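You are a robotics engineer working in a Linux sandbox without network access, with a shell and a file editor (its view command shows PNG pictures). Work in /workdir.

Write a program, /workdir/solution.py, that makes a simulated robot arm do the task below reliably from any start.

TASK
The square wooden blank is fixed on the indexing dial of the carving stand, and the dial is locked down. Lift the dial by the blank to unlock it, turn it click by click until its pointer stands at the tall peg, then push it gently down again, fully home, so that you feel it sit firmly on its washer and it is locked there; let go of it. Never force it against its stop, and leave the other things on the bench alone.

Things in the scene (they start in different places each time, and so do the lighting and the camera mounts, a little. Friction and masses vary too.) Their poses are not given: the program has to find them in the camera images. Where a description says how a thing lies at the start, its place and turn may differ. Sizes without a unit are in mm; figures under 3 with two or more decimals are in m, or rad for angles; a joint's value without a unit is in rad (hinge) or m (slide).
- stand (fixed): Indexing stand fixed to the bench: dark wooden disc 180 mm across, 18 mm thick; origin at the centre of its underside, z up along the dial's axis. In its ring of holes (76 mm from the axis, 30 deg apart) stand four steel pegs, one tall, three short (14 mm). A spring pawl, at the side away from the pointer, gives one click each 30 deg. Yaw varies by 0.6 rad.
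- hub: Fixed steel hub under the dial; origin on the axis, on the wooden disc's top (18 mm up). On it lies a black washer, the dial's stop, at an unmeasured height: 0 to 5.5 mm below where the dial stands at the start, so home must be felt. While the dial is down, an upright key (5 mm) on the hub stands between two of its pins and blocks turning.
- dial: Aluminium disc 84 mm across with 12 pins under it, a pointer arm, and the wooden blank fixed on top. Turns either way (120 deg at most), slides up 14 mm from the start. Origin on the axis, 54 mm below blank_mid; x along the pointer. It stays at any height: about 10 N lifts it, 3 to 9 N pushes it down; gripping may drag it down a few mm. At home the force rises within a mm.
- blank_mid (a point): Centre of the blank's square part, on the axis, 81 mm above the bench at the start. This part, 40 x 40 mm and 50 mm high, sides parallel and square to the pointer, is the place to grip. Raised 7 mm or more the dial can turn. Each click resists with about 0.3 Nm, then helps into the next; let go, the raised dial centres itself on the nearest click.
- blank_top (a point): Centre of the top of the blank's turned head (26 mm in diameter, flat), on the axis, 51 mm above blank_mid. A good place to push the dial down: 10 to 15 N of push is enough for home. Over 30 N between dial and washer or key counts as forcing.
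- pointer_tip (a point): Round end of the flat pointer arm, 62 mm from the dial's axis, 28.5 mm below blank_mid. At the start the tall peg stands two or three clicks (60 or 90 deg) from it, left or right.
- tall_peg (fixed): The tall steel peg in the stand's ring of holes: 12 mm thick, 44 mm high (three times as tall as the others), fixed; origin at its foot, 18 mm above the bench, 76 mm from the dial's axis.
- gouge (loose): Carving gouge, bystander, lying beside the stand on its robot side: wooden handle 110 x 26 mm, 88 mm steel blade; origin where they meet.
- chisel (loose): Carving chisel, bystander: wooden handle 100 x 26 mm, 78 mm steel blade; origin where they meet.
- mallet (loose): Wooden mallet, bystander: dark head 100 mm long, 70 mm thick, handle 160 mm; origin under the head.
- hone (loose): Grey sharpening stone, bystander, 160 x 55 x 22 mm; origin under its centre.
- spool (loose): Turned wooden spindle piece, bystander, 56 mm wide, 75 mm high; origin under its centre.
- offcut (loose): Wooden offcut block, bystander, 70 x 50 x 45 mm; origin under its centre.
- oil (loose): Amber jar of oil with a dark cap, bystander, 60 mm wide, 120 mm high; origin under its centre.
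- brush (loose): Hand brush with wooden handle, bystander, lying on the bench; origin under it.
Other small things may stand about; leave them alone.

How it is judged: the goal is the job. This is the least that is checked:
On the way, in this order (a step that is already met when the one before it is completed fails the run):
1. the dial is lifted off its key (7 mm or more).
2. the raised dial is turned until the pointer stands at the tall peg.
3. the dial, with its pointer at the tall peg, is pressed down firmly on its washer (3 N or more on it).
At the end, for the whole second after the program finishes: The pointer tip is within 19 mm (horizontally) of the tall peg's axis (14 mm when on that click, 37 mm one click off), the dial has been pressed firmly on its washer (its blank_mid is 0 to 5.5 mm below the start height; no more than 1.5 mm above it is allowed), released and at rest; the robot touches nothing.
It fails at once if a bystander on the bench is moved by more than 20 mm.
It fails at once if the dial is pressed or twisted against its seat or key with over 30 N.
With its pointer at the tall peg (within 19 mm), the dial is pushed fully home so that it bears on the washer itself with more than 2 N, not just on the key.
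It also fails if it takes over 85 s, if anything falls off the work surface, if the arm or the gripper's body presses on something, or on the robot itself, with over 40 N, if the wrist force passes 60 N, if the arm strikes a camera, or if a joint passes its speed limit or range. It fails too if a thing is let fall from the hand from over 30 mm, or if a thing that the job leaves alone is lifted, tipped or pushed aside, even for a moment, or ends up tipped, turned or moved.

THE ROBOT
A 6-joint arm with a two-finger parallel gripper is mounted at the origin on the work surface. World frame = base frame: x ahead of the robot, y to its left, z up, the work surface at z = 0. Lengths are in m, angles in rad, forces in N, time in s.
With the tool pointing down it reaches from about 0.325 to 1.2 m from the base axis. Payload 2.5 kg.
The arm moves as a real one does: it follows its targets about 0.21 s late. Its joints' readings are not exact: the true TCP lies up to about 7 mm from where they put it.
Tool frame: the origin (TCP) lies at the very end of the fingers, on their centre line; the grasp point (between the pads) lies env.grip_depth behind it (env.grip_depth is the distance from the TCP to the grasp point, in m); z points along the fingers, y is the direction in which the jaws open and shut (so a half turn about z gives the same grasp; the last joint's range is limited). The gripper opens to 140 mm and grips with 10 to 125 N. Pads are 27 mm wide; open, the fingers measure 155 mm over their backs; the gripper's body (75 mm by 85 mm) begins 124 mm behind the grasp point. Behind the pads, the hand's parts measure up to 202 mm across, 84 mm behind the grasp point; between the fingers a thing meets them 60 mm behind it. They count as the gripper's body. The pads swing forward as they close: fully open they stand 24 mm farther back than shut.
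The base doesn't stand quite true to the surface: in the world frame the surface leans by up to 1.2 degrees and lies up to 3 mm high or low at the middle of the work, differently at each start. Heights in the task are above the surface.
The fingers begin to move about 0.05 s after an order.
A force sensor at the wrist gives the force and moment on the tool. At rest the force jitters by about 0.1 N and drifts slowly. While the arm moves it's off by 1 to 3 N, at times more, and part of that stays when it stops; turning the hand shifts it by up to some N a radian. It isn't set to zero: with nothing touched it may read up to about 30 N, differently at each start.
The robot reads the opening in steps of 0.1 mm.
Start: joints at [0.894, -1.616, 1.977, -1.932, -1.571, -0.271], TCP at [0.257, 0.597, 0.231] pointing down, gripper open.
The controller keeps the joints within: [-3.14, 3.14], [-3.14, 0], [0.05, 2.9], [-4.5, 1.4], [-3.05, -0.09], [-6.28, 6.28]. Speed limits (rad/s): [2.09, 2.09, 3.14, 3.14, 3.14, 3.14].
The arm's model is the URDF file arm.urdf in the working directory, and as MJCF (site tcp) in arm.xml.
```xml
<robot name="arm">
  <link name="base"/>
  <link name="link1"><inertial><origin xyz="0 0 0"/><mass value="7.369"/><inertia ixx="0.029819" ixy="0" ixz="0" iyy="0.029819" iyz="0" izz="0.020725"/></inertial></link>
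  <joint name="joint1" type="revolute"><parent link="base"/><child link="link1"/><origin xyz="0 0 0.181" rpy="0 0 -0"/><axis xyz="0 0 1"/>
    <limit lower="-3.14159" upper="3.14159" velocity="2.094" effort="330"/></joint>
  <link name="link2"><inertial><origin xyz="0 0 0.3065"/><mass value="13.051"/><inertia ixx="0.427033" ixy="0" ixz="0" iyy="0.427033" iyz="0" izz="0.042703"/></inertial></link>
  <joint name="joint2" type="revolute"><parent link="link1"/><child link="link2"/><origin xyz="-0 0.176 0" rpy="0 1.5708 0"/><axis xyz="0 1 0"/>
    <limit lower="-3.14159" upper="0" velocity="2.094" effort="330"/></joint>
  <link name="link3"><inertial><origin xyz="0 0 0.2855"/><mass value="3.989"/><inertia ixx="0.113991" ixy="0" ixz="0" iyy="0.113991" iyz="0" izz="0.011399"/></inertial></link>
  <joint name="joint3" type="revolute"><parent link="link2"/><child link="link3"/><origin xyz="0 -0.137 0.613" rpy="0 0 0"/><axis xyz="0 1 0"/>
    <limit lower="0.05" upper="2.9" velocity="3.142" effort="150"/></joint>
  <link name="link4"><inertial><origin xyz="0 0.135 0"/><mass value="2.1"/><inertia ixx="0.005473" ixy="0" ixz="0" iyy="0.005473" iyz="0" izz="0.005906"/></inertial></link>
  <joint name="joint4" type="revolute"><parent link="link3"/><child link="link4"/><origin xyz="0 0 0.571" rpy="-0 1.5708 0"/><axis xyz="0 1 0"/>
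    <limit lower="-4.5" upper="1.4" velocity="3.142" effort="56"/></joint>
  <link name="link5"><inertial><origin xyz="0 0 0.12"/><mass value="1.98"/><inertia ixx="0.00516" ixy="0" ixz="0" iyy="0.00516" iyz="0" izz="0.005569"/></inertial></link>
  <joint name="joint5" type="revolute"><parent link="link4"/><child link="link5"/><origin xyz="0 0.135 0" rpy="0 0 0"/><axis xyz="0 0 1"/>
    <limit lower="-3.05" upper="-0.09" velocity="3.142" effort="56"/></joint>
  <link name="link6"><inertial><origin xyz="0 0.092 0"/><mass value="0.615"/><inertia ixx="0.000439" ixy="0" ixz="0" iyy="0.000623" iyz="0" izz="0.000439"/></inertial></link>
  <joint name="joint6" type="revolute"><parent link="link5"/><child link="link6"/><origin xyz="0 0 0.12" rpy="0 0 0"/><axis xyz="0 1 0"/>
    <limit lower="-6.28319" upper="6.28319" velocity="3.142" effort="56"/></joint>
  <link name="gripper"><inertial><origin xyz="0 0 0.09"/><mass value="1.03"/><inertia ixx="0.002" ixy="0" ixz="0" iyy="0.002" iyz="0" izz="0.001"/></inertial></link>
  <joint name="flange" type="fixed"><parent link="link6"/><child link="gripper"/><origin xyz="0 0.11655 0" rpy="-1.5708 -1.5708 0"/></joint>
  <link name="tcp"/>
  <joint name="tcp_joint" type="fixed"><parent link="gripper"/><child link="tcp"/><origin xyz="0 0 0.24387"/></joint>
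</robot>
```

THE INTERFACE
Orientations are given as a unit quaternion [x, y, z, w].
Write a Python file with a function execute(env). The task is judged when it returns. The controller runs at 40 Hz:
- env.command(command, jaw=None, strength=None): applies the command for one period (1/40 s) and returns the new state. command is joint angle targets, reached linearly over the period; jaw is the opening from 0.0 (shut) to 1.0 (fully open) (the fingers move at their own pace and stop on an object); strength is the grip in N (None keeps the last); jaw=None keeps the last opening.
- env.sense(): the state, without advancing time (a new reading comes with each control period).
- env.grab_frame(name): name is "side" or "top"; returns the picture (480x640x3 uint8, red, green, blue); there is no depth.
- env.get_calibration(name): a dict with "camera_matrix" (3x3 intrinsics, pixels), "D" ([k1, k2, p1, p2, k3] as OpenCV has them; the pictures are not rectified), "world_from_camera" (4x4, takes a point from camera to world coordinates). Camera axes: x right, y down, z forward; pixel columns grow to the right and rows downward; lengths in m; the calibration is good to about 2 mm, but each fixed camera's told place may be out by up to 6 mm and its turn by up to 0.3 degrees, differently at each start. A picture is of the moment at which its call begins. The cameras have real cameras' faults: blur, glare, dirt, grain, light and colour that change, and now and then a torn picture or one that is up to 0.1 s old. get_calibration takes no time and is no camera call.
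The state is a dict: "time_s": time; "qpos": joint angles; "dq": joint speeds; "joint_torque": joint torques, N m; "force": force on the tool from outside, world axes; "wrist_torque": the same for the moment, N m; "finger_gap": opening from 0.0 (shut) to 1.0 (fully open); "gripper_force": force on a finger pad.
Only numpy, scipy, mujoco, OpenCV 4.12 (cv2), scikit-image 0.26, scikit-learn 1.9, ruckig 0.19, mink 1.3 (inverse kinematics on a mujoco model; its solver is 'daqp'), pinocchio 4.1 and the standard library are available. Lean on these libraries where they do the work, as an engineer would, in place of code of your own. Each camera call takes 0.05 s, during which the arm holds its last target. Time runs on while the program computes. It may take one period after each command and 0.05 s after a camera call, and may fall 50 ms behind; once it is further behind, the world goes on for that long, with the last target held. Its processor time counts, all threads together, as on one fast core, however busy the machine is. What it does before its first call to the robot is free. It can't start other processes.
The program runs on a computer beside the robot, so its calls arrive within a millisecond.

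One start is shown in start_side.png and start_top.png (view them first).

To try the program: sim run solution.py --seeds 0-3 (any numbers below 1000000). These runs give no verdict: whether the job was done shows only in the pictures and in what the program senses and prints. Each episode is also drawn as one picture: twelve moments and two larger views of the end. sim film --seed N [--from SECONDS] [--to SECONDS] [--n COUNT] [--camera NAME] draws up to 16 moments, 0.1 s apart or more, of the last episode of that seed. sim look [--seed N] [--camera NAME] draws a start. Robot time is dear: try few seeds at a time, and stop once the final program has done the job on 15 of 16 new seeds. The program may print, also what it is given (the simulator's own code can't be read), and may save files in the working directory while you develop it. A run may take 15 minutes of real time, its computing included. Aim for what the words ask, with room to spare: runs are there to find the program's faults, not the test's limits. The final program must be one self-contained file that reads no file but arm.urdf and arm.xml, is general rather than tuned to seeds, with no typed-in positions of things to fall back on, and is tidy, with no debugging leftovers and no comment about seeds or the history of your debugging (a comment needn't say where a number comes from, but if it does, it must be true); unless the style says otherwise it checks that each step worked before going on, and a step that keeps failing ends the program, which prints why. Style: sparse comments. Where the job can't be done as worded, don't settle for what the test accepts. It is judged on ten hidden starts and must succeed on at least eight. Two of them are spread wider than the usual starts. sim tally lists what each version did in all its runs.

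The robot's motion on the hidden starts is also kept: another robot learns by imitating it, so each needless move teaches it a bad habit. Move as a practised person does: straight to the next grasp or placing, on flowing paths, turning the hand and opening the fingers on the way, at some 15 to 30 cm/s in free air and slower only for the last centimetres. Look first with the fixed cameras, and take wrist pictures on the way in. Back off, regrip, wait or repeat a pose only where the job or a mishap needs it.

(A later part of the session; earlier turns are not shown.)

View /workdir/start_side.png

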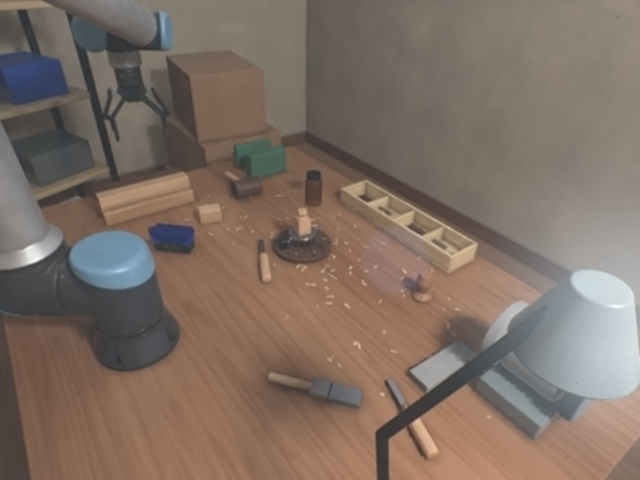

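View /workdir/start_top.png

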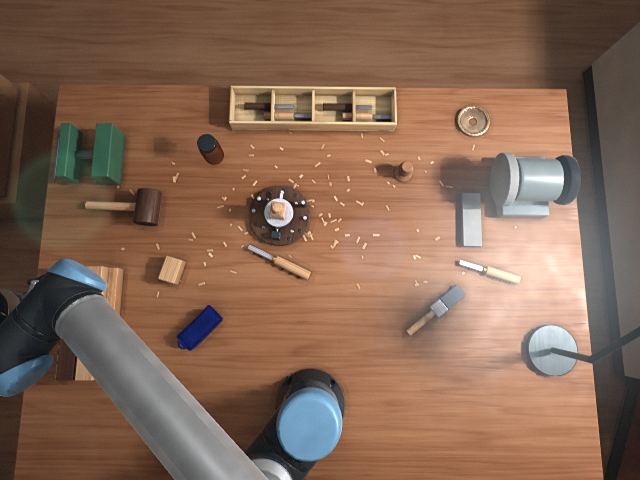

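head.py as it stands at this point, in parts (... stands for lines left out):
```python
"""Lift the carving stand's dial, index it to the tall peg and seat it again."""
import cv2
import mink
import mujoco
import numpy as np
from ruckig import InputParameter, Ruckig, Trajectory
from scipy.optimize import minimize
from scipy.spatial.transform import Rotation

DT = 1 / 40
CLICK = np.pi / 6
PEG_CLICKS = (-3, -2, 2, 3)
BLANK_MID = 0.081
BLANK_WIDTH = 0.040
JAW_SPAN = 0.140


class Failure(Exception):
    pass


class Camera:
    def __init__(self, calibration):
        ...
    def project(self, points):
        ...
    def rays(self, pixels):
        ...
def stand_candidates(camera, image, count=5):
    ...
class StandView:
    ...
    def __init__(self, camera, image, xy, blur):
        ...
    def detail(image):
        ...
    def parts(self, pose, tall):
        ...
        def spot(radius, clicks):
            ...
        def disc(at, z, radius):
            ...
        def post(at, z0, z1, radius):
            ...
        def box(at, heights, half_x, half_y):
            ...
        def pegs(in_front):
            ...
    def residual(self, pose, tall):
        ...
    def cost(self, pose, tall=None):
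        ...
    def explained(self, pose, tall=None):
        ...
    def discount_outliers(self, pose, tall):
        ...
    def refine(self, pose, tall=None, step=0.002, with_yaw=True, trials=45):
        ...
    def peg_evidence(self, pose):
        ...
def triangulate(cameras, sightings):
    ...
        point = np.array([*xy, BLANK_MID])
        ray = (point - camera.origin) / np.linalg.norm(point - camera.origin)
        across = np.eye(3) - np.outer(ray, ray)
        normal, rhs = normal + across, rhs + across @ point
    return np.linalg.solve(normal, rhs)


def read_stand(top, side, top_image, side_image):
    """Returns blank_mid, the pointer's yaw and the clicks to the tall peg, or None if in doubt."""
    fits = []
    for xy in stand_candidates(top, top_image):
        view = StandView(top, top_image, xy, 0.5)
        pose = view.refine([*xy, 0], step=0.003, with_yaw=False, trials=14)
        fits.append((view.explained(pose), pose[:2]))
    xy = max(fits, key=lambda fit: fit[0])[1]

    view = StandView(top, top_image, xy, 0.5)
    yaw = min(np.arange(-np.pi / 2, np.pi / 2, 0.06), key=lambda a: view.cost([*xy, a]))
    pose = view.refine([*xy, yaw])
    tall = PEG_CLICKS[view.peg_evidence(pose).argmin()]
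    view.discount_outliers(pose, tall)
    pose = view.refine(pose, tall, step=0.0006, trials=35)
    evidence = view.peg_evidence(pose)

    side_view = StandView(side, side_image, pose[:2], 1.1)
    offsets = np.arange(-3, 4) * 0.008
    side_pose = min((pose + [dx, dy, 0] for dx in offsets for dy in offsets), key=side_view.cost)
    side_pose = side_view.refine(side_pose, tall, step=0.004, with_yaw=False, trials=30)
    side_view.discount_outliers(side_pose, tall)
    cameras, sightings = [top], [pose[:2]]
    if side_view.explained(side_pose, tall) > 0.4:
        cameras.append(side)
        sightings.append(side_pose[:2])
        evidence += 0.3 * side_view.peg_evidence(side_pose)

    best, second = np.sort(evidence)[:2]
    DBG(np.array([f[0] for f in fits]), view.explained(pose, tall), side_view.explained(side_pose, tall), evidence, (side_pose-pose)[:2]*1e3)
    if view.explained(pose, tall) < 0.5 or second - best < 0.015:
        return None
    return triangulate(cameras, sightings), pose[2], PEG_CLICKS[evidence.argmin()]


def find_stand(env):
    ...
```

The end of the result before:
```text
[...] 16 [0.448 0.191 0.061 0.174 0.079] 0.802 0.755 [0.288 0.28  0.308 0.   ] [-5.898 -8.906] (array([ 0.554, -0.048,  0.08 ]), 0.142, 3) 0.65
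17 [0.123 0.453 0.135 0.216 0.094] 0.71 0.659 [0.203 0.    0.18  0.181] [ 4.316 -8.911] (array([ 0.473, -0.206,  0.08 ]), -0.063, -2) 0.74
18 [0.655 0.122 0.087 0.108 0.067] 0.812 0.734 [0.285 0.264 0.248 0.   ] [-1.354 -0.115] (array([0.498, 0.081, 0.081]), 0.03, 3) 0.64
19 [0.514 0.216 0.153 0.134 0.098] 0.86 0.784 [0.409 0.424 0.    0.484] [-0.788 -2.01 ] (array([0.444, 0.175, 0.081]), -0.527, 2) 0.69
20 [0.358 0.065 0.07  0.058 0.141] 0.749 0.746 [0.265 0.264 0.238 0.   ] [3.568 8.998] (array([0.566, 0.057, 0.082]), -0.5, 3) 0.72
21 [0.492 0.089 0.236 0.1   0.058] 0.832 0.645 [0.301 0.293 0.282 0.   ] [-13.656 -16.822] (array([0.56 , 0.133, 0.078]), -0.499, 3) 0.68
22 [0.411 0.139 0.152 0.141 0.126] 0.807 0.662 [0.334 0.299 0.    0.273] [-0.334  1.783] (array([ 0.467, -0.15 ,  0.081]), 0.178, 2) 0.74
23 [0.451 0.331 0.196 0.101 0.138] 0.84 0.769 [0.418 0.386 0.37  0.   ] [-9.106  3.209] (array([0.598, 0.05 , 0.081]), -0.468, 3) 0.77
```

```bash
cd /workdir; mkdir -p logs; cat > arm.py <<'E'

def profile(distance, speed, acceleration, jerk):
    """Positions of a smooth rest-to-rest move, one per control period."""
    goal, trajectory = InputParameter(1), Trajectory(1)
    goal.target_position = [distance]
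    goal.max_velocity, goal.max_acceleration, goal.max_jerk = [speed], [acceleration], [jerk]
    Ruckig(1).calculate(goal, trajectory)
    times = np.minimum(np.arange(DT, trajectory.duration + DT, DT), trajectory.duration)
    return np.array([trajectory.at_time(t)[0][0] for t in times])


class Arm:
    """Drives the TCP to `position` with the fingers down and the jaws' axis at `yaw`."""

    def __init__(self, env):
        self.env = env
        model = mujoco.MjModel.from_xml_path("arm.xml")
        self.target, self.sensed = mink.Configuration(model), mink.Configuration(model)
        self.task = mink.FrameTask("tcp", "site", position_cost=1.0, orientation_cost=1.0)
        self.state = env.sense()
        self.target.update(self.state["qpos"])
        self.position, self.yaw = self.pose()

    def pose(self):
        self.sensed.update(self.state["qpos"])
        tcp = self.sensed.get_transform_frame_to_world("tcp", "site").as_matrix()
        return tcp[:3, 3].copy(), np.arctan2(tcp[1, 1], tcp[0, 1])

    def step(self, gap=None, strength=None):
        c, s = np.cos(self.yaw), np.sin(self.yaw)
        rotation = mink.SO3.from_matrix(np.array([[-s, c, 0], [c, s, 0], [0, 0, -1]]))
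        self.task.set_target(mink.SE3.from_rotation_and_translation(rotation, self.position))
        for _ in range(2):
            self.target.integrate_inplace(mink.solve_ik(self.target, [self.task], DT, "daqp", 1e-9), DT)
        jaw = None if gap is None else gap / JAW_SPAN
        self.state = self.env.command(self.target.q, jaw=jaw, strength=strength)
        LOG(self, gap, strength)

E
cat > dev.py <<'E'
_L=[];PH=['']
np.set_printoptions(precision=4,suppress=True,linewidth=200)
def DBG(*a): print(*[np.round(x,3) for x in a])
def LOG(a,gap,strength):
    s=a.state;p,y=a.pose()
    _L.append(np.r_[s['time_s'],a.position,a.yaw,p,y,s['force'],s['wrist_torque'],s['finger_gap']*140,s['gripper_force'],np.nan if gap is None else gap*1e3])
_ex=execute
def execute(env):
    import time
    try:_ex(env)
    finally: np.save('logs/%d.npy'%(time.time()*1000),np.array(_L))
E
cat > exp.py <<'E'
def execute(env):
    arm=Arm(env)
    mid,yaw,clicks=find_stand(env);print(mid,yaw,clicks,arm.yaw)
    grasp=mid+[0,0,.007-env.grip_depth]
    dy=(yaw-arm.yaw+np.pi/4)%(np.pi/2)-np.pi/4
    p0,y0=arm.position.copy(),arm.yaw;over=np.r_[grasp[:2],.17];L=np.linalg.norm(over-p0)
    for s in profile(L,.28,.6,3)/L:
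        arm.position=p0+s*(over-p0);arm.yaw=y0+s*dy;arm.step(.085,10)
    L=over[2]-grasp[2]
    for s in profile(L,.12,.4,3):
        arm.position=over-[0,0,s];arm.step()
    for i in range(16):arm.step()
    F=[]
    for i in range(6):arm.step();F.append(np.r_[arm.state['force'],arm.state['wrist_torque']])
    b=np.mean(F,0)
    def comply():
        f=arm.state['force']-b[:3]
        arm.position[:2]+=np.clip(f[:2]*2e-4,-.01,.01)*DT
    for g in np.r_[np.linspace(.085,.03,80),[.03]*40]:
        comply();arm.step(g,10)
    for i in range(40):comply();arm.step(.0,40)
    # stiffness probes
    for ax in(0,1):
        c,s=np.cos(arm.yaw),np.sin(arm.yaw);u=np.array([[-s,c,0],[c,s,0]])[ax]
        for sg in(1,-1):
            arm.position+=u*.0005*sg
            for i in range(24):arm.step()
    z=arm.position[2]
    for s in np.arange(0,.02,.008*DT):
        arm.position[2]=z+s;comply();arm.step()
        if arm.state['force'][2]-b[2]<-17:break
    arm.position[2]=arm.pose()[0][2]-.002
    for i in range(20):comply();arm.step()
    y0=arm.yaw
    for s in profile(clicks*CLICK,.4,1,5):
        arm.yaw=y0+s;comply();arm.step()
        if np.linalg.norm(arm.state['force']-b[:3])>35:return
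    for i in range(30):comply();arm.step()
    z=arm.position[2]
    for s in np.arange(0,.025,.005*DT):
        arm.position[2]=z-s;comply();arm.step()
        if arm.state['force'][2]-b[2]>14:break
    arm.position[2]=arm.pose()[0][2]
    for i in range(20):comply();arm.step()
    for i in range(30):arm.step(.085)
    z=arm.position[2]
    for s in profile(.1,.2,.5,3):
        arm.position[2]=z+s;arm.step()
E
cat > plot.py <<'E'
import numpy as np,glob,sys,cv2
def panel(t,ys,names,w=950,h=230):
    im=np.full((h,w,3),255,'u1');lo=np.nanmin(ys);hi=np.nanmax(ys)+1e-9
    X=lambda t_:50+(t_-t[0])/(t[-1]-t[0])*(w-55);Y=lambda y:h-15-(y-lo)/(hi-lo)*(h-30)
    st=10**np.floor(np.log10((hi-lo)/2));st*=2 if (hi-lo)/st>10 else 1
    for y in np.arange(np.ceil(lo/st)*st,hi,st):cv2.line(im,(50,int(Y(y))),(w,int(Y(y))),(225,)*3);cv2.putText(im,'%g'%round(y,3),(2,int(Y(y))+4),0,.4,0)
    for x in np.arange(np.ceil(t[0]),t[-1]):cv2.line(im,(int(X(x)),0),(int(X(x)),h-12),(225,)*3);cv2.putText(im,'%d'%x,(int(X(x))-4,h-2),0,.4,0)
    for i,(y,c) in enumerate(zip(ys,[(0,0,220),(0,150,0),(220,0,0),(0,0,0),(0,160,220),(200,0,200)])):
        k=np.isfinite(y);cv2.polylines(im,[np.int32(np.c_[X(t[k]),Y(y[k])]*16)],False,c,1,cv2.LINE_AA,4);cv2.putText(im,names[i],(60+90*i,12),0,.45,c)
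    return im
fs=sorted(glob.glob('logs/*.npy'))[-int(sys.argv[1]):];cols=[]
for f in fs:
    L=np.load(f);i=np.argmax(L[:,7]<L[:,7].min()+.012);L=L[i:];t=L[:,0]
    j=np.argmax(L[:,15]<66);j=max(j,3);W=L[:,9:15]-L[j-3:j,9:15].mean(0);c,s=np.cos(L[:,4]),np.sin(L[:,4])
    tool=lambda v:[-s*v[:,0]+c*v[:,1],c*v[:,0]+s*v[:,1],v[:,2]]
    P=np.clip((L[:,1:4]-L[j,1:4])*1e3,-25,25);Q=np.clip((L[:,5:8]-L[j,1:4])*1e3,-25,25)
    cols.append(np.vstack([panel(t,[*P.T,*Q.T],'cx cy cz x y z'.split()),panel(t,tool(W[:,:3]),['Fpad','Fjaw','Fz']),panel(t,tool(W[:,3:])[:2],['Mpad','Mjaw']),panel(t,[W[:,5],(L[:,4]-L[0,4])/3],['Mz','yaw/3']),panel(t,[np.minimum(L[:,15],70),L[:,16],np.minimum(L[:,17],70)],['gap','grip','cmd'])]))
cv2.imwrite('p.png',np.hstack(cols))
E
cat head.py arm.py exp.py dev.py > t.py; sim run t.py --seeds 3-4; python plot.py 2
```

View /workdir/p.png

```text
seed 3: ran (26.02 s, 0.49 s of it while the program computed)
  peaks (forces smoothed over 0.04 s; joint_speed as a share of its limit): {'wrist_N': 19.02, 'joint_speed': 0.24}
  printed:
    [0.36  0.143 0.257 0.11  0.058] 0.782 0.667 [0.22  0.226 0.    0.23 ] [-1.807 -1.888]
    [0.6492 0.0488 0.0807] -0.3862418733906776 2 -0.4057888608417455
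seed 4: ran (26.93 s, 0.48 s of it while the program computed)
  peaks (forces smoothed over 0.04 s; joint_speed as a share of its limit): {'wrist_N': 23.48, 'joint_speed': 0.27}
  printed:
    [0.68  0.135 0.074 0.087 0.097] 0.798 0.572 [0.    0.215 0.217 0.187] [0.005 1.693]
    [0.4869 0.1602 0.0812] -0.004544892641789493 -3 -0.40578934594441984
seed 3 drawn, picture: /workdir/pics/film_26_3.png
seed 4 drawn, picture: /workdir/pics/film_26_4.png
2 run
```

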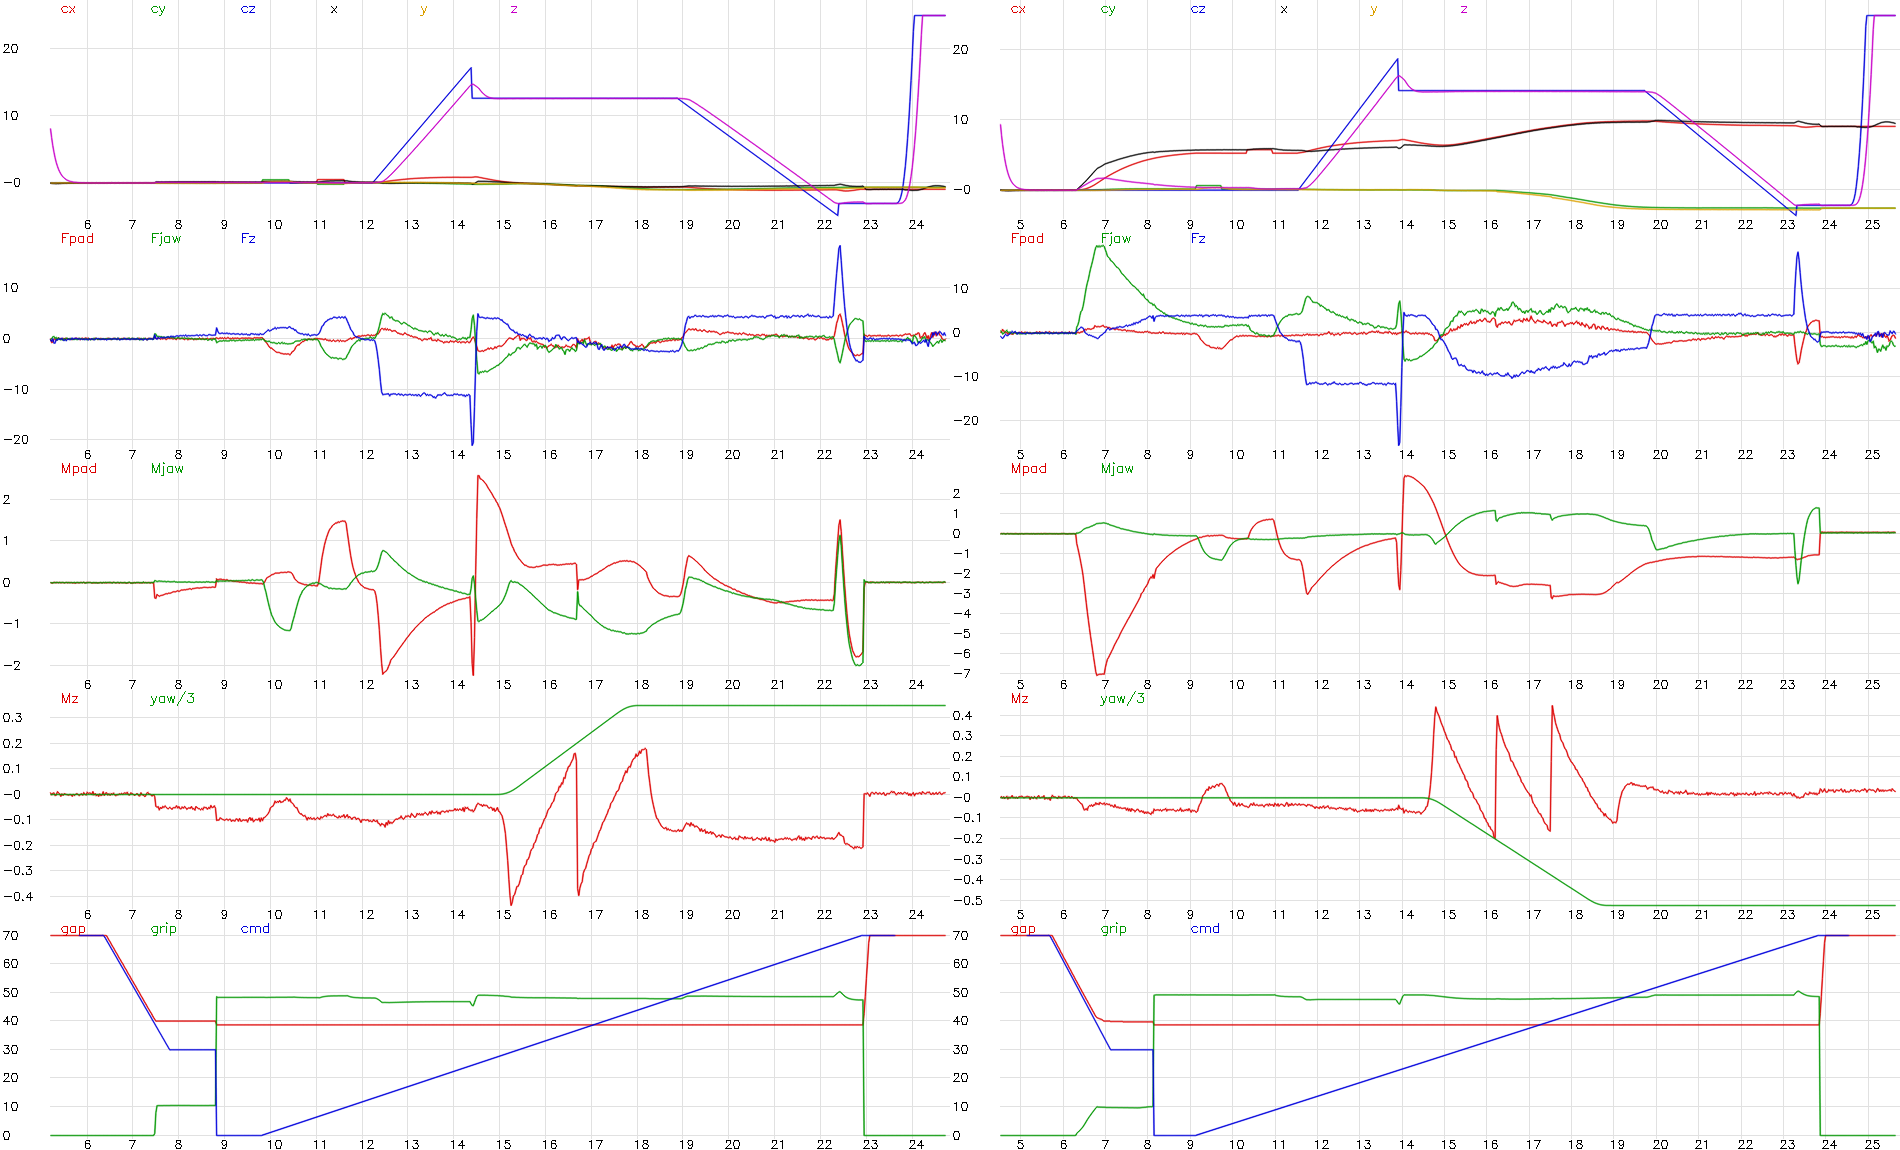

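```bash
cd /workdir; python - <<'E'
import numpy as np,glob
np.set_printoptions(precision=2,suppress=True,linewidth=200)
L=np.load(sorted(glob.glob('logs/*'))[-1]);t=L[:,0];b=L[(t>5.5)&(t<6),9:15].mean(0)
for a,c in((4.3,5.4),(6.2,6.6),(23.1,24)):
    k=(t>a)&(t<c);print(np.c_[t[k],L[k,3]*1e3,L[k,7]*1e3,L[k,9:15]-b,L[k,15]][::1 if a>5 else 3])
k=t<5.5;print(np.c_[t[k],L[k,9:15]-b][::8])
E
```

View /workdir/pics/film_26_4.png

```text
[[ 4.31 76.18 97.35 -0.31 -0.52 -1.44  0.    0.    0.   85.05]
 [ 4.38 71.9  89.33 -0.11 -0.14 -0.56  0.   -0.01  0.01 85.05]
 [ 4.46 69.85 82.47 -0.13 -0.41 -1.07  0.   -0.    0.01 85.05]
 [ 4.53 69.41 77.3   0.34  0.1  -0.95  0.01  0.01  0.   85.05]
 [ 4.61 69.4  73.93  0.22 -0.03 -0.52 -0.    0.   -0.   85.05]
 [ 4.68 69.4  71.87  0.24 -0.35 -0.57  0.    0.01 -0.01 85.05]
 [ 4.76 69.4  70.72  0.18 -0.27  0.12  0.    0.    0.   85.05]
 [ 4.83 69.4  70.1   0.19 -0.06  0.2  -0.    0.    0.   85.05]
 [ 4.91 69.4  69.77  0.04 -0.18 -0.23 -0.   -0.01 -0.   85.05]
 [ 4.98 69.4  69.61 -0.13 -0.07  0.05 -0.01 -0.    0.   85.05]
 [ 5.06 69.4  69.5  -0.01 -0.06 -0.12 -0.01 -0.   -0.   85.05]
 [ 5.13 69.4  69.45  0.01 -0.03  0.1   0.    0.    0.01 85.05]
 [ 5.21 69.4  69.43  0.02  0.01 -0.07 -0.   -0.   -0.01 84.45]
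 [ 5.28 69.4  69.42 -0.07 -0.07 -0.01  0.01 -0.   -0.   82.35]
 [ 5.36 69.4  69.41 -0.07  0.16  0.05 -0.   -0.   -0.01 80.25]]
[[ 6.21 69.4  69.4   0.03  0.01 -0.08  0.   -0.    0.   56.55]
 [ 6.23 69.4  69.4  -0.   -0.1  -0.04  0.    0.   -0.   55.95]
 [ 6.26 69.4  69.4   0.02 -0.04 -0.07 -0.   -0.   -0.   55.2 ]
 [ 6.28 69.4  69.4  -0.24 -0.16  0.07 -0.01  0.01 -0.   54.45]
 [ 6.31 69.4  69.43  1.39 -0.1   0.51  0.04 -0.49 -0.   53.85]
 [ 6.33 69.4  69.53  1.85  0.07  0.63  0.03 -0.72 -0.01 53.1 ]
 [ 6.36 69.4  69.62  2.66 -0.02  0.85  0.05 -0.96 -0.02 52.5 ]
 [ 6.38 69.4  69.71  4.05 -0.06  1.11  0.07 -1.21 -0.02 51.75]
 [ 6.41 69.4  69.8   4.9   0.17  1.33  0.1  -1.48 -0.03 51.15]
 [ 6.43 69.4  69.89  5.19  0.13  1.23  0.14 -1.76 -0.03 50.4 ]
 [ 6.46 69.4  69.99  6.11  0.3   1.14  0.19 -2.1  -0.05 49.8 ]
 [ 6.48 69.4  70.07  7.4   0.53  0.68  0.23 -2.53 -0.06 49.05]
 [ 6.51 69.4  70.16  8.93  0.7   0.07  0.25 -2.98 -0.06 48.45]
 [ 6.53 69.4  70.25 10.33  0.58 -0.17  0.28 -3.45 -0.05 47.7 ]
 [ 6.56 69.4  70.34 11.44  0.79 -0.23  0.28 -3.9  -0.06 47.1 ]
 [ 6.58 69.4  70.43 12.3   0.8  -0.53  0.29 -4.32 -0.04 46.35]]
[[23.11 66.66 67.98 -0.37 -0.05  4.07 -1.17 -0.01  0.02 38.7 ]
 [23.13 66.53 67.86 -0.37 -0.05  4.12 -1.17 -0.01  0.02 38.7 ]
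 [23.16 66.41 67.74 -0.44 -0.03  4.07 -1.17 -0.02  0.02 38.7 ]
 [23.18 66.28 67.61 -0.44  0.04  3.91 -1.17 -0.    0.01 38.7 ]
 [23.21 66.16 67.48 -0.42  0.16  4.08 -1.17 -0.01  0.01 38.7 ]
 [23.23 66.03 67.36 -0.39  0.14  4.25 -1.17 -0.01  0.02 38.7 ]
 [23.26 65.91 67.28 -2.62 -0.27 10.03 -1.21  0.84  0.01 38.7 ]
 [23.28 65.78 67.24 -4.57 -0.15 14.16 -1.23  1.57  0.01 38.7 ]
 [23.31 67.24 67.21 -6.17 -0.22 17.36 -1.27  2.16 -0.   38.7 ]
 [23.33 67.24 67.22 -6.99 -0.33 18.46 -1.26  2.5   0.   38.7 ]
 [23.36 67.24 67.23 -6.71 -0.22 16.69 -1.25  2.31 -0.   38.7 ]
 [23.38 67.24 67.26 -5.44 -0.42 13.76 -1.24  1.83 -0.   38.7 ]
 [23.41 67.24 67.27 -3.97 -0.31 11.06 -1.23  1.34  0.   38.7 ]
 [23.43 67.24 67.3  -2.87 -0.19  8.77 -1.21  0.9   0.   38.7 ]
 [23.46 67.24 67.32 -1.8  -0.29  6.8  -1.19  0.49  0.   38.7 ]
 [23.48 67.24 67.33 -0.79 -0.1   5.11 -1.17  0.13  0.01 38.7 ]
 [23.51 67.24 67.33  0.11 -0.07  3.44 -1.15 -0.18  0.02 38.7 ]
 [23.53 67.24 67.35  0.6   0.06  2.22 -1.13 -0.45  0.02 38.7 ]
 [23.56 67.24 67.35  1.42  0.17  1.11 -1.11 -0.68  0.02 38.7 ]
 [23.58 67.24 67.36  1.76 -0.04  0.51 -1.09 -0.83  0.01 38.7 ]
 [23.61 67.24 67.37  2.05  0.06 -0.15 -1.09 -0.94  0.03 38.7 ]
 [23.63 67.24 67.38  2.41  0.07 -0.75 -1.08 -1.05  0.02 38.7 ]
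 [23.66 67.24 67.38  2.53  0.08 -1.03 -1.07 -1.13  0.02 38.7 ]
 [23.68 67.24 67.38  2.78  0.14 -1.15 -1.07 -1.21  0.02 38.7 ]
 [23.71 67.24 67.39  2.73  0.04 -1.5  -1.06 -1.24  0.02 38.7 ]
 [23.73 67.24 67.39  2.89  0.08 -1.42 -1.06 -1.27  0.02 38.7 ]
 [23.76 67.24 67.39  2.95  0.14 -1.81 -1.06 -1.3   0.02 38.7 ]
 [23.78 67.24 67.39  2.9   0.24 -2.01 -1.06 -1.29  0.01 38.7 ]
 [23.81 67.24 67.39  2.84  0.12 -1.98 -1.06 -1.29  0.02 38.7 ]
 [23.83 67.24 67.4   2.83  0.12 -1.77 -1.05 -1.28  0.02 38.7 ]
 [23.86 67.24 67.28 -0.68  2.38 -0.47 -0.01 -0.05  0.04 42.75]
 [23.88 67.24 67.23 -0.81  2.99  0.22  0.09 -0.04  0.04 48.6 ]
 [23.91 67.24 67.21 -0.74  2.93  0.16  0.09 -0.04  0.03 54.9 ]
 [23.93 67.24 67.21 -0.93  2.79  0.22  0.08 -0.04  0.03 61.05]
 [23.96 67.24 67.22 -0.9   2.79  0.23  0.08 -0.05  0.04 67.35]
 [23.98 67.24 67.23 -1.    2.87  0.24  0.07 -0.04  0.03 73.65]]
[[ 0.86 -0.72  0.47 -0.05  0.04 -0.01 -0.03]
 [ 1.06 -0.72  1.01 -0.14  0.08  0.02 -0.03]
 [ 1.26 -1.16  1.39 -0.44  0.14  0.05 -0.03]
 [ 1.46  0.15  1.51 -1.22  0.14  0.06 -0.03]
 [ 1.66 -1.59  0.91  0.59  0.07  0.01 -0.03]
 [ 1.86  1.22  1.21  0.59  0.03  0.   -0.03]
 [ 2.06  0.66  0.71  1.44  0.02 -0.   -0.03]
 [ 2.26 -0.43 -0.43 -0.69  0.02  0.   -0.01]
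 [ 2.46  0.13 -0.38  1.26  0.03 -0.   -0.01]
 [ 2.66 -0.04  0.01  0.91  0.01  0.   -0.01]
 [ 2.86  0.15 -1.02 -1.21 -0.03 -0.02 -0.01]
 [ 3.06  0.73 -1.07 -1.14 -0.1  -0.05 -0.  ]
 [ 3.26  0.77 -0.95 -0.62 -0.09 -0.05  0.  ]
 [ 3.46  0.63 -0.53 -0.17 -0.03 -0.01  0.01]
 [ 3.66 -0.24  0.26 -0.25  0.   -0.    0.  ]
 [ 3.86 -0.26 -0.28  0.61 -0.   -0.    0.01]
 [ 4.06 -0.57 -0.09 -0.83  0.    0.01 -0.01]
 [ 4.26  0.08 -0.33 -1.3  -0.01 -0.   -0.  ]
 [ 4.46 -0.13 -0.41 -1.07  0.   -0.    0.01]
 [ 4.66  0.66  0.09 -0.6   0.01 -0.    0.01]
 [ 4.86  0.06 -0.01  0.34 -0.01  0.01 -0.  ]
 [ 5.06 -0.01 -0.06 -0.12 -0.01 -0.   -0.  ]
 [ 5.26 -0.07 -0.17 -0.05 -0.01 -0.    0.  ]
 [ 5.46  0.01 -0.07 -0.02 -0.    0.01 -0.  ]]
```

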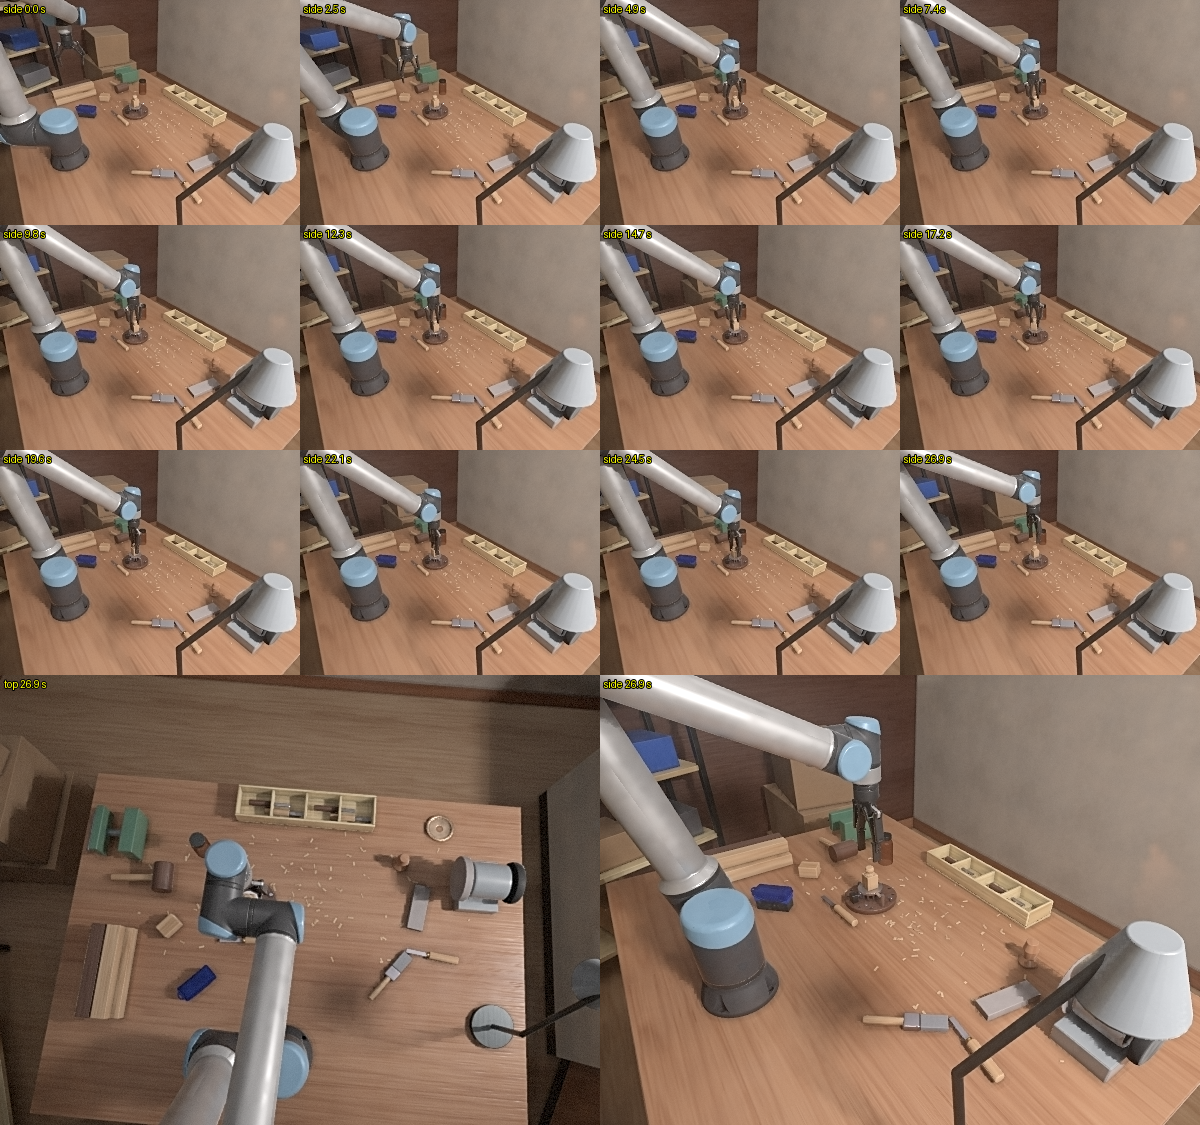

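```bash
cd /workdir; python - <<'E'
s=open('head.py').read()
s=s.replace('''JAW_SPAN = 0.140
''','''JAW_SPAN = 0.140
OPEN_GAP = 0.090
TOUCH_GRIP, FIRM_GRIP = 10, 50
LIFT = 0.013
ARM_LAG = 0.21
SENSOR_LEVER = 0.35  # from the moment sensor to the pads
SIDE_GIVE = 3.5e-4  # m/s per N
TWIST_GIVE = 0.05  # rad/s per Nm
PRESS_GIVE = 7e-5  # m/s per N
''')
a=s.index('def read_stand');b=s.index('    view.discount_outliers(pose, tall)\n    pose')
s=s[:a]+'''def fit_top_view(camera, image):
    """Tries the likeliest places in turn; returns the view, pose and tall peg of the first that fits."""
    places = []
    for xy in stand_candidates(camera, image):
        view = StandView(camera, image, xy, 0.5)
        pose = view.refine([*xy, 0], step=0.003, with_yaw=False, trials=14)
        places.append((view.explained(pose), pose[:2]))
    for _, xy in sorted(places, key=lambda place: -place[0])[:3]:
        view = StandView(camera, image, xy, 0.5)
        yaw = min(np.arange(-np.pi / 2, np.pi / 2, 0.06), key=lambda a: view.cost([*xy, a]))
        pose = view.refine([*xy, yaw])
        tall = PEG_CLICKS[view.peg_evidence(pose).argmin()]
        view.discount_outliers(pose, tall)
        pose = view.refine(pose, tall, step=0.0006, trials=35)
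        if view.explained(pose, tall) > MIN_FIT:
            return view, pose, tall
    return None


def read_stand(top, side, top_image, side_image):
    """Returns blank_mid, the pointer's yaw and the clicks to the tall peg, or None if in doubt."""
    fit = fit_top_view(top, top_image)
    if fit is None:
        return None
    view, pose, tall = fit
'''+s[s.index('    evidence = view.peg_evidence(pose)\n\n'):]
s=s.replace("    DBG(np.array([f[0] for f in fits]), view","    DBG(view")
s=s.replace("if view.explained(pose, tall) < 0.5 or second - best < 0.015:","if second - best < 0.02:")
s=s.replace("side_view.explained(side_pose, tall) > 0.4","side_view.explained(side_pose, tall) > MIN_FIT")
s=s.replace("JAW_SPAN = 0.140","MIN_FIT = 0.45\nJAW_SPAN = 0.140")
open('head.py','w').write(s)
E
cat > arm.py <<'E'

def profile(distance, speed, acceleration, jerk):
    """Positions of a smooth rest-to-rest move, one per control period."""
    goal, trajectory = InputParameter(1), Trajectory(1)
    goal.target_position = [distance]
    goal.max_velocity, goal.max_acceleration, goal.max_jerk = [speed], [acceleration], [jerk]
    Ruckig(1).calculate(goal, trajectory)
    times = np.minimum(np.arange(0, trajectory.duration + DT, DT), trajectory.duration)
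    return np.array([trajectory.at_time(t)[0][0] for t in times])


def periods(seconds):
    return range(round(seconds / DT))


class Arm:
    """Drives the TCP to `position`, fingers down, with the jaws' axis at `yaw`."""

    def __init__(self, env):
        self.env = env
        model = mujoco.MjModel.from_xml_path("arm.xml")
        self.joints = mink.Configuration(model)
        self.task = mink.FrameTask("tcp", "site", position_cost=1.0, orientation_cost=1.0)
        self.state = env.sense()
        self.joints.update(self.state["qpos"])
        tcp = self.joints.get_transform_frame_to_world("tcp", "site").as_matrix()
        self.position, self.yaw = tcp[:3, 3].copy(), np.arctan2(tcp[1, 1], tcp[0, 1])
        # The targets as the lagging arm has followed them so far.
        self.reached, self.reached_yaw = self.position.copy(), self.yaw
        self.readings = deque([self.wrench()], maxlen=4)
        self.tare()

    def wrench(self):
        return np.r_[self.state["force"], self.state["wrist_torque"]]

    def tare(self):
        self.zero = np.mean(self.readings, axis=0)

    @property
    def push(self):
        return self.state["force"][2] - self.zero[2]

    @property
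    def twist(self):
        return self.state["wrist_torque"][2] - self.zero[5]

    @property
    def side_force(self):
        """Taken from the moments, which drift far less than the forces when the hand turns."""
        mx, my = self.wrench()[3:5] - self.zero[3:5]
        return np.array([-my, mx]) / SENSOR_LEVER

    @property
    def jaw_axis(self):
        return np.array([np.cos(self.yaw), np.sin(self.yaw)])

    @property
    def gap(self):
        return self.state["finger_gap"] * JAW_SPAN

    @property
    def holding(self):
        return abs(self.gap - BLANK_WIDTH) < 0.004 and self.state["gripper_force"] > 0.5 * FIRM_GRIP

    def step(self, gap=None, strength=None):
        c, s = self.jaw_axis
        rotation = mink.SO3.from_matrix(np.array([[-s, c, 0], [c, s, 0], [0, 0, -1]]))
        self.task.set_target(mink.SE3.from_rotation_and_translation(rotation, self.position))
        for _ in range(2):
            self.joints.integrate_inplace(mink.solve_ik(self.joints, [self.task], DT, "daqp", 1e-9), DT)
        self.state = self.env.command(self.joints.q, jaw=None if gap is None else gap / JAW_SPAN, strength=strength)
        self.readings.append(self.wrench())
        self.reached += (self.position - self.reached) * DT / ARM_LAG
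        self.reached_yaw += (self.yaw - self.reached_yaw) * DT / ARM_LAG
        LOG(self, gap, strength)

    def yielding_step(self, gap=None, strength=None, in_yaw=True):
        """One period in which the hand gives way to the dial's fixed axis."""
        if np.linalg.norm(self.side_force) > 40:
            raise Failure("the dial pulls the hand sideways too hard")
        self.position[:2] += SIDE_GIVE * DT * self.side_force
        if in_yaw:
            self.yaw += TWIST_GIVE * DT * self.twist
        self.step(gap, strength)

    def fly(self, corner, goal, yaw):
        """Free move by way of a rounded corner; stops and returns False on meeting anything."""
        start, start_yaw = self.position.copy(), self.yaw
        legs = [end - corner for end in (start, goal)]
        a, b = (corner + leg * min(1, 0.065 / np.linalg.norm(leg)) for leg in legs)
        u = np.linspace(0, 1, 40)[:, None]
        path = np.vstack([start, (1 - u) ** 2 * a + 2 * u * (1 - u) * corner + u ** 2 * b, goal])
        along = np.r_[0, np.cumsum(np.linalg.norm(np.diff(path, axis=0), axis=1))]
        for s in profile(along[-1], 0.28, 0.45, 2.5):
            self.position = np.array([np.interp(s, along, column) for column in path.T])
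            turned = min(s / along[-2], 1)
            self.yaw = start_yaw + (yaw - start_yaw) * turned ** 2 * (3 - 2 * turned)
            self.step(OPEN_GAP, TOUCH_GRIP)
            if self.push > 15:
                self.position = self.reached + [0, 0, 0.005]
                return False
        return True


def grip(arm):
    """Closes lightly until a pad touches, centres the hand on the blank, then squeezes."""
    for _ in periods(0.35):
        arm.step()
    arm.tare()
    gap = arm.gap
    while abs(arm.side_force @ arm.jaw_axis) < 1 and arm.state["gripper_force"] < 3:
        if arm.gap < BLANK_WIDTH - 0.008 or gap < 0.01:
            return False
        gap -= 0.045 * DT
        arm.step(gap, TOUCH_GRIP)

    gap = max(arm.gap, BLANK_WIDTH)
    shift = np.sign(arm.side_force @ arm.jaw_axis) * arm.jaw_axis * (gap - BLANK_WIDTH) / 2
    done = profile((gap - BLANK_WIDTH) / 2 + 1e-6, 0.03, 0.3, 6)
    for part in np.diff(done) / done[-1]:
        arm.position[:2] += shift * part
        arm.step(gap)
    for _ in periods(0.3):
        arm.yielding_step(BLANK_WIDTH + (gap - BLANK_WIDTH) * 0.0 if False else None)
    return True
E
python - <<'E'
s=open('/workdir/arm.py').read()
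s=s[:s.index("    gap = max(arm.gap, BLANK_WIDTH)")]+'''    # The opening at first touch is the blank's width plus twice the hand's offset.
    offset = max(arm.gap - BLANK_WIDTH, 1e-4) / 2
    towards = np.sign(arm.side_force @ arm.jaw_axis) * arm.jaw_axis
    for advance in np.diff(profile(offset, 0.03, 0.3, 6)):
        arm.position[:2] += towards * advance
        arm.step(BLANK_WIDTH + 2 * (offset - moved(arm)))
'''
s=s[:s.index("    for advance in np.diff(profile(offset")]+'''    start, shifts = arm.position[:2].copy(), profile(offset, 0.03, 0.3, 6)
    for shift in np.r_[shifts, np.full(6, offset)]:
        arm.position[:2] = start + towards * shift
        arm.step(BLANK_WIDTH + 2 * (offset - (arm.reached[:2] - start) @ towards))
    for strength in np.linspace(TOUCH_GRIP, FIRM_GRIP, 12):
        arm.yielding_step(0.0, strength)
    return arm.holding


def take_blank(env, arm):
    """Finds and grips the blank; returns the clicks to the tall peg."""
    lookout, lookout_yaw = arm.position.copy(), arm.yaw
    for _ in range(2):
        mid, pointer_yaw, clicks = find_stand(env)
        DBG(mid, pointer_yaw, clicks)
        over = np.array([*mid[:2], mid[2] + 0.13])
        grasp = mid + [0, 0, 0.007 - env.grip_depth]
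        yaw = arm.yaw + (pointer_yaw - arm.yaw + np.pi / 4) % (np.pi / 2) - np.pi / 4
        if arm.fly(over, grasp, yaw) and grip(arm):
            return clicks
        release(arm)
        arm.fly(np.array([*arm.position[:2], lookout[2] + 0.02]), lookout, lookout_yaw)
    raise Failure("the blank could not be gripped")


def lift(arm, height):
    """Raises the hand to `height`, or until the dial is at the top of its travel."""
    start = arm.position[2]
    for rise in np.r_[profile(height - start, 0.02, 0.08, 1), np.full(6, height - start)]:
        arm.position[2] = start + rise
        arm.yielding_step()
        if arm.push < -19:
            arm.position[2] = arm.reached[2] - 0.001
            break
    if not arm.holding:
        raise Failure("the blank slipped out while lifting")


def turn(arm, clicks):
    """Turns the raised dial, counting clicks; turns back and returns False if it is blocked."""
    start, sense, speed = arm.yaw, np.sign(clicks), 0.55
    angles = profile(abs(clicks) * CLICK, speed, 1.0, 5)
    off_axis, felt, resisting, extreme = 0.0, 0, True, 0.0
    for advance in sense * np.r_[np.diff(angles), np.zeros(14)]:
        # The pads may hold the blank off its axis; learn by how much, and swing round it.
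        off_axis += 0.8 * SIDE_GIVE * (arm.side_force @ arm.jaw_axis) * advance / speed ** 2
        arm.position[:2] += arm.jaw_axis * off_axis * advance
        arm.yaw += advance
        arm.yielding_step(in_yaw=False)

        resistance = -sense * arm.twist
        if resistance > 0.8:
            blocked = arm.reached_yaw
            for angle in profile(start - blocked, speed, 3, 40):
                arm.yaw = blocked + angle
                arm.yielding_step(in_yaw=False)
            return False
        # Each click shows as a rise in resistance and then a fall.
        extreme = max(extreme, resistance) if resisting else min(extreme, resistance)
        if abs(resistance - extreme) > 0.3:
            felt += resisting
            resisting, extreme = not resisting, resistance
    DBG(felt, off_axis * 1e3)
    if not arm.holding or felt < abs(clicks):
        raise Failure(f"the dial did not follow the hand ({felt} of {abs(clicks)} clicks felt)")
    return True


def seat(arm, start_height):
    """Lowers the dial until it bears firmly on its washer; returns False if it stops on the key."""
    top, sliding, drag = arm.position[2], [], 9.0
    while arm.push < drag + 3.5:
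        above = arm.position[2] - start_height
        if above < -0.010:
            raise Failure("no washer felt under the dial")
        arm.position[2] -= np.interp(above, [0, 0.004], [0.003, 0.011]) * DT
        arm.yielding_step()
        if top - arm.reached[2] > 0.002:
            sliding.append(arm.push)
            drag = np.median(sliding)
    arm.position[2] = arm.reached[2]
    if arm.reached[2] > start_height + 0.0025:
        return False

    press = np.clip(drag + 8, 12, 18)
    firm = 0
    for _ in periods(8):
        arm.position[2] -= PRESS_GIVE * DT * (press - arm.push)
        arm.yielding_step()
        firm = firm + 1 if arm.push > press - 2 else 0
        if firm * DT >= 0.4:
            print(f"Home {1000 * (start_height - arm.reached[2]):.1f} mm below the grip height, "
                  f"pressed with {arm.push:.0f} N against {drag:.0f} N of sliding friction.")
            return True
    raise Failure("the dial did not come to bear on its washer")


def release(arm, gap=OPEN_GAP):
    for _ in periods(1):
        arm.step(gap, TOUCH_GRIP)
        if arm.gap > gap - 0.015:
            return
    raise Failure("the fingers did not open")


def index_dial(env, arm):
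    clicks = take_blank(env, arm)
    start_height = arm.position[2]

    for height in (LIFT, LIFT + 0.006):
        lift(arm, start_height + height)
        if arm.position[2] > start_height + 0.008 and turn(arm, clicks):
            break
    else:
        raise Failure("the dial did not come free of its key")

    raised = arm.position[2]
    for _ in range(3):
        if seat(arm, start_height):
            return
        lift(arm, raised)
        release(arm, 0.065)  # let go, the raised dial centres itself on its click
        if not grip(arm):
            raise Failure("the blank could not be gripped again")
    raise Failure("the dial keeps stopping on its key")


def withdraw(arm):
    release(arm)
    start = arm.position[2]
    for rise in np.r_[profile(0.09, 0.2, 0.6, 4), np.full(12, 0.09)]:
        arm.position[2] = start + rise
        arm.step()


def execute(env):
    cv2.setNumThreads(1)
    arm = Arm(env)
    try:
        index_dial(env, arm)
        withdraw(arm)
    except Failure as failure:
        print(f"Stopped: {failure}.")
        arm.position = arm.reached.copy()
        for _ in periods(0.5):
            arm.step(OPEN_GAP, TOUCH_GRIP)
'''
open('/workdir/arm.py','w').write(s)
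h=open('/workdir/head.py').read().replace('import cv2\n','from collections import deque\n\nimport cv2\n').replace('from scipy.spatial.transform import Rotation\n','').replace('again."""\n','again."""\n',1)
open('/workdir/head.py','w').write(h)
d=open('/workdir/dev.py').read().replace("p,y=a.pose()","p,y=a.reached,a.reached_yaw")
open('/workdir/dev.py','w').write(d)
p=open('/workdir/plot.py').read().replace("<66)","<80)").replace("[-int(sys.argv[1]):]","[-int(sys.argv[1]):][:int(sys.argv[2]) if len(sys.argv)>2 else 9]").replace("w=950","w=630").replace("[np.minimum(L[:,15],70),L[:,16],np.minimum(L[:,17],70)]","[np.minimum(L[:,15],90),L[:,16]]")
open('/workdir/plot.py','w').write(p)
E
cat head.py arm.py dev.py > t.py; sim run t.py --seeds 5-7; python plot.py 3
```

View /workdir/p.png

```text
seed 5: ran (19.42 s, 0.54 s of it while the program computed)
  peaks (forces smoothed over 0.04 s; joint_speed as a share of its limit): {'wrist_N': 13.11, 'joint_speed': 0.26}
  printed:
    0.779 0.758 [0.    0.267 0.265 0.265] [1.471 3.801]
    [0.586 0.038 0.082] -0.266 -3
    3 -3.994
    Home 3.6 mm below the grip height, pressed with 11 N against 5 N of sliding friction.
seed 6: ran (19.47 s, 0.62 s of it while the program computed)
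  peaks (forces smoothed over 0.04 s; joint_speed as a share of its limit): {'wrist_N': 12.8, 'joint_speed': 0.25}
  printed:
    0.716 0.591 [0.184 0.    0.162 0.167] [8.312 5.986]
    [ 0.654 -0.023  0.082] -0.149 -2
    2 -2.981
    Home 5.3 mm below the grip height, pressed with 11 N against 4 N of sliding friction.
seed 7: ran (18.35 s, 0.53 s of it while the program computed)
  peaks (forces smoothed over 0.04 s; joint_speed as a share of its limit): {'wrist_N': 12.22, 'joint_speed': 0.23}
  printed:
    0.801 0.681 [0.19  0.203 0.009 0.223] [ 0.471 10.445]
    [0.606 0.178 0.082] -0.329 2
    2 -3.887
    Home 4.2 mm below the grip height, pressed with 11 N against 4 N of sliding friction.
seed 5 drawn, picture: /workdir/pics/film_29_5.png
seed 6 drawn, picture: /workdir/pics/film_29_6.png
seed 7 drawn, picture: /workdir/pics/film_29_7.png
3 run
```

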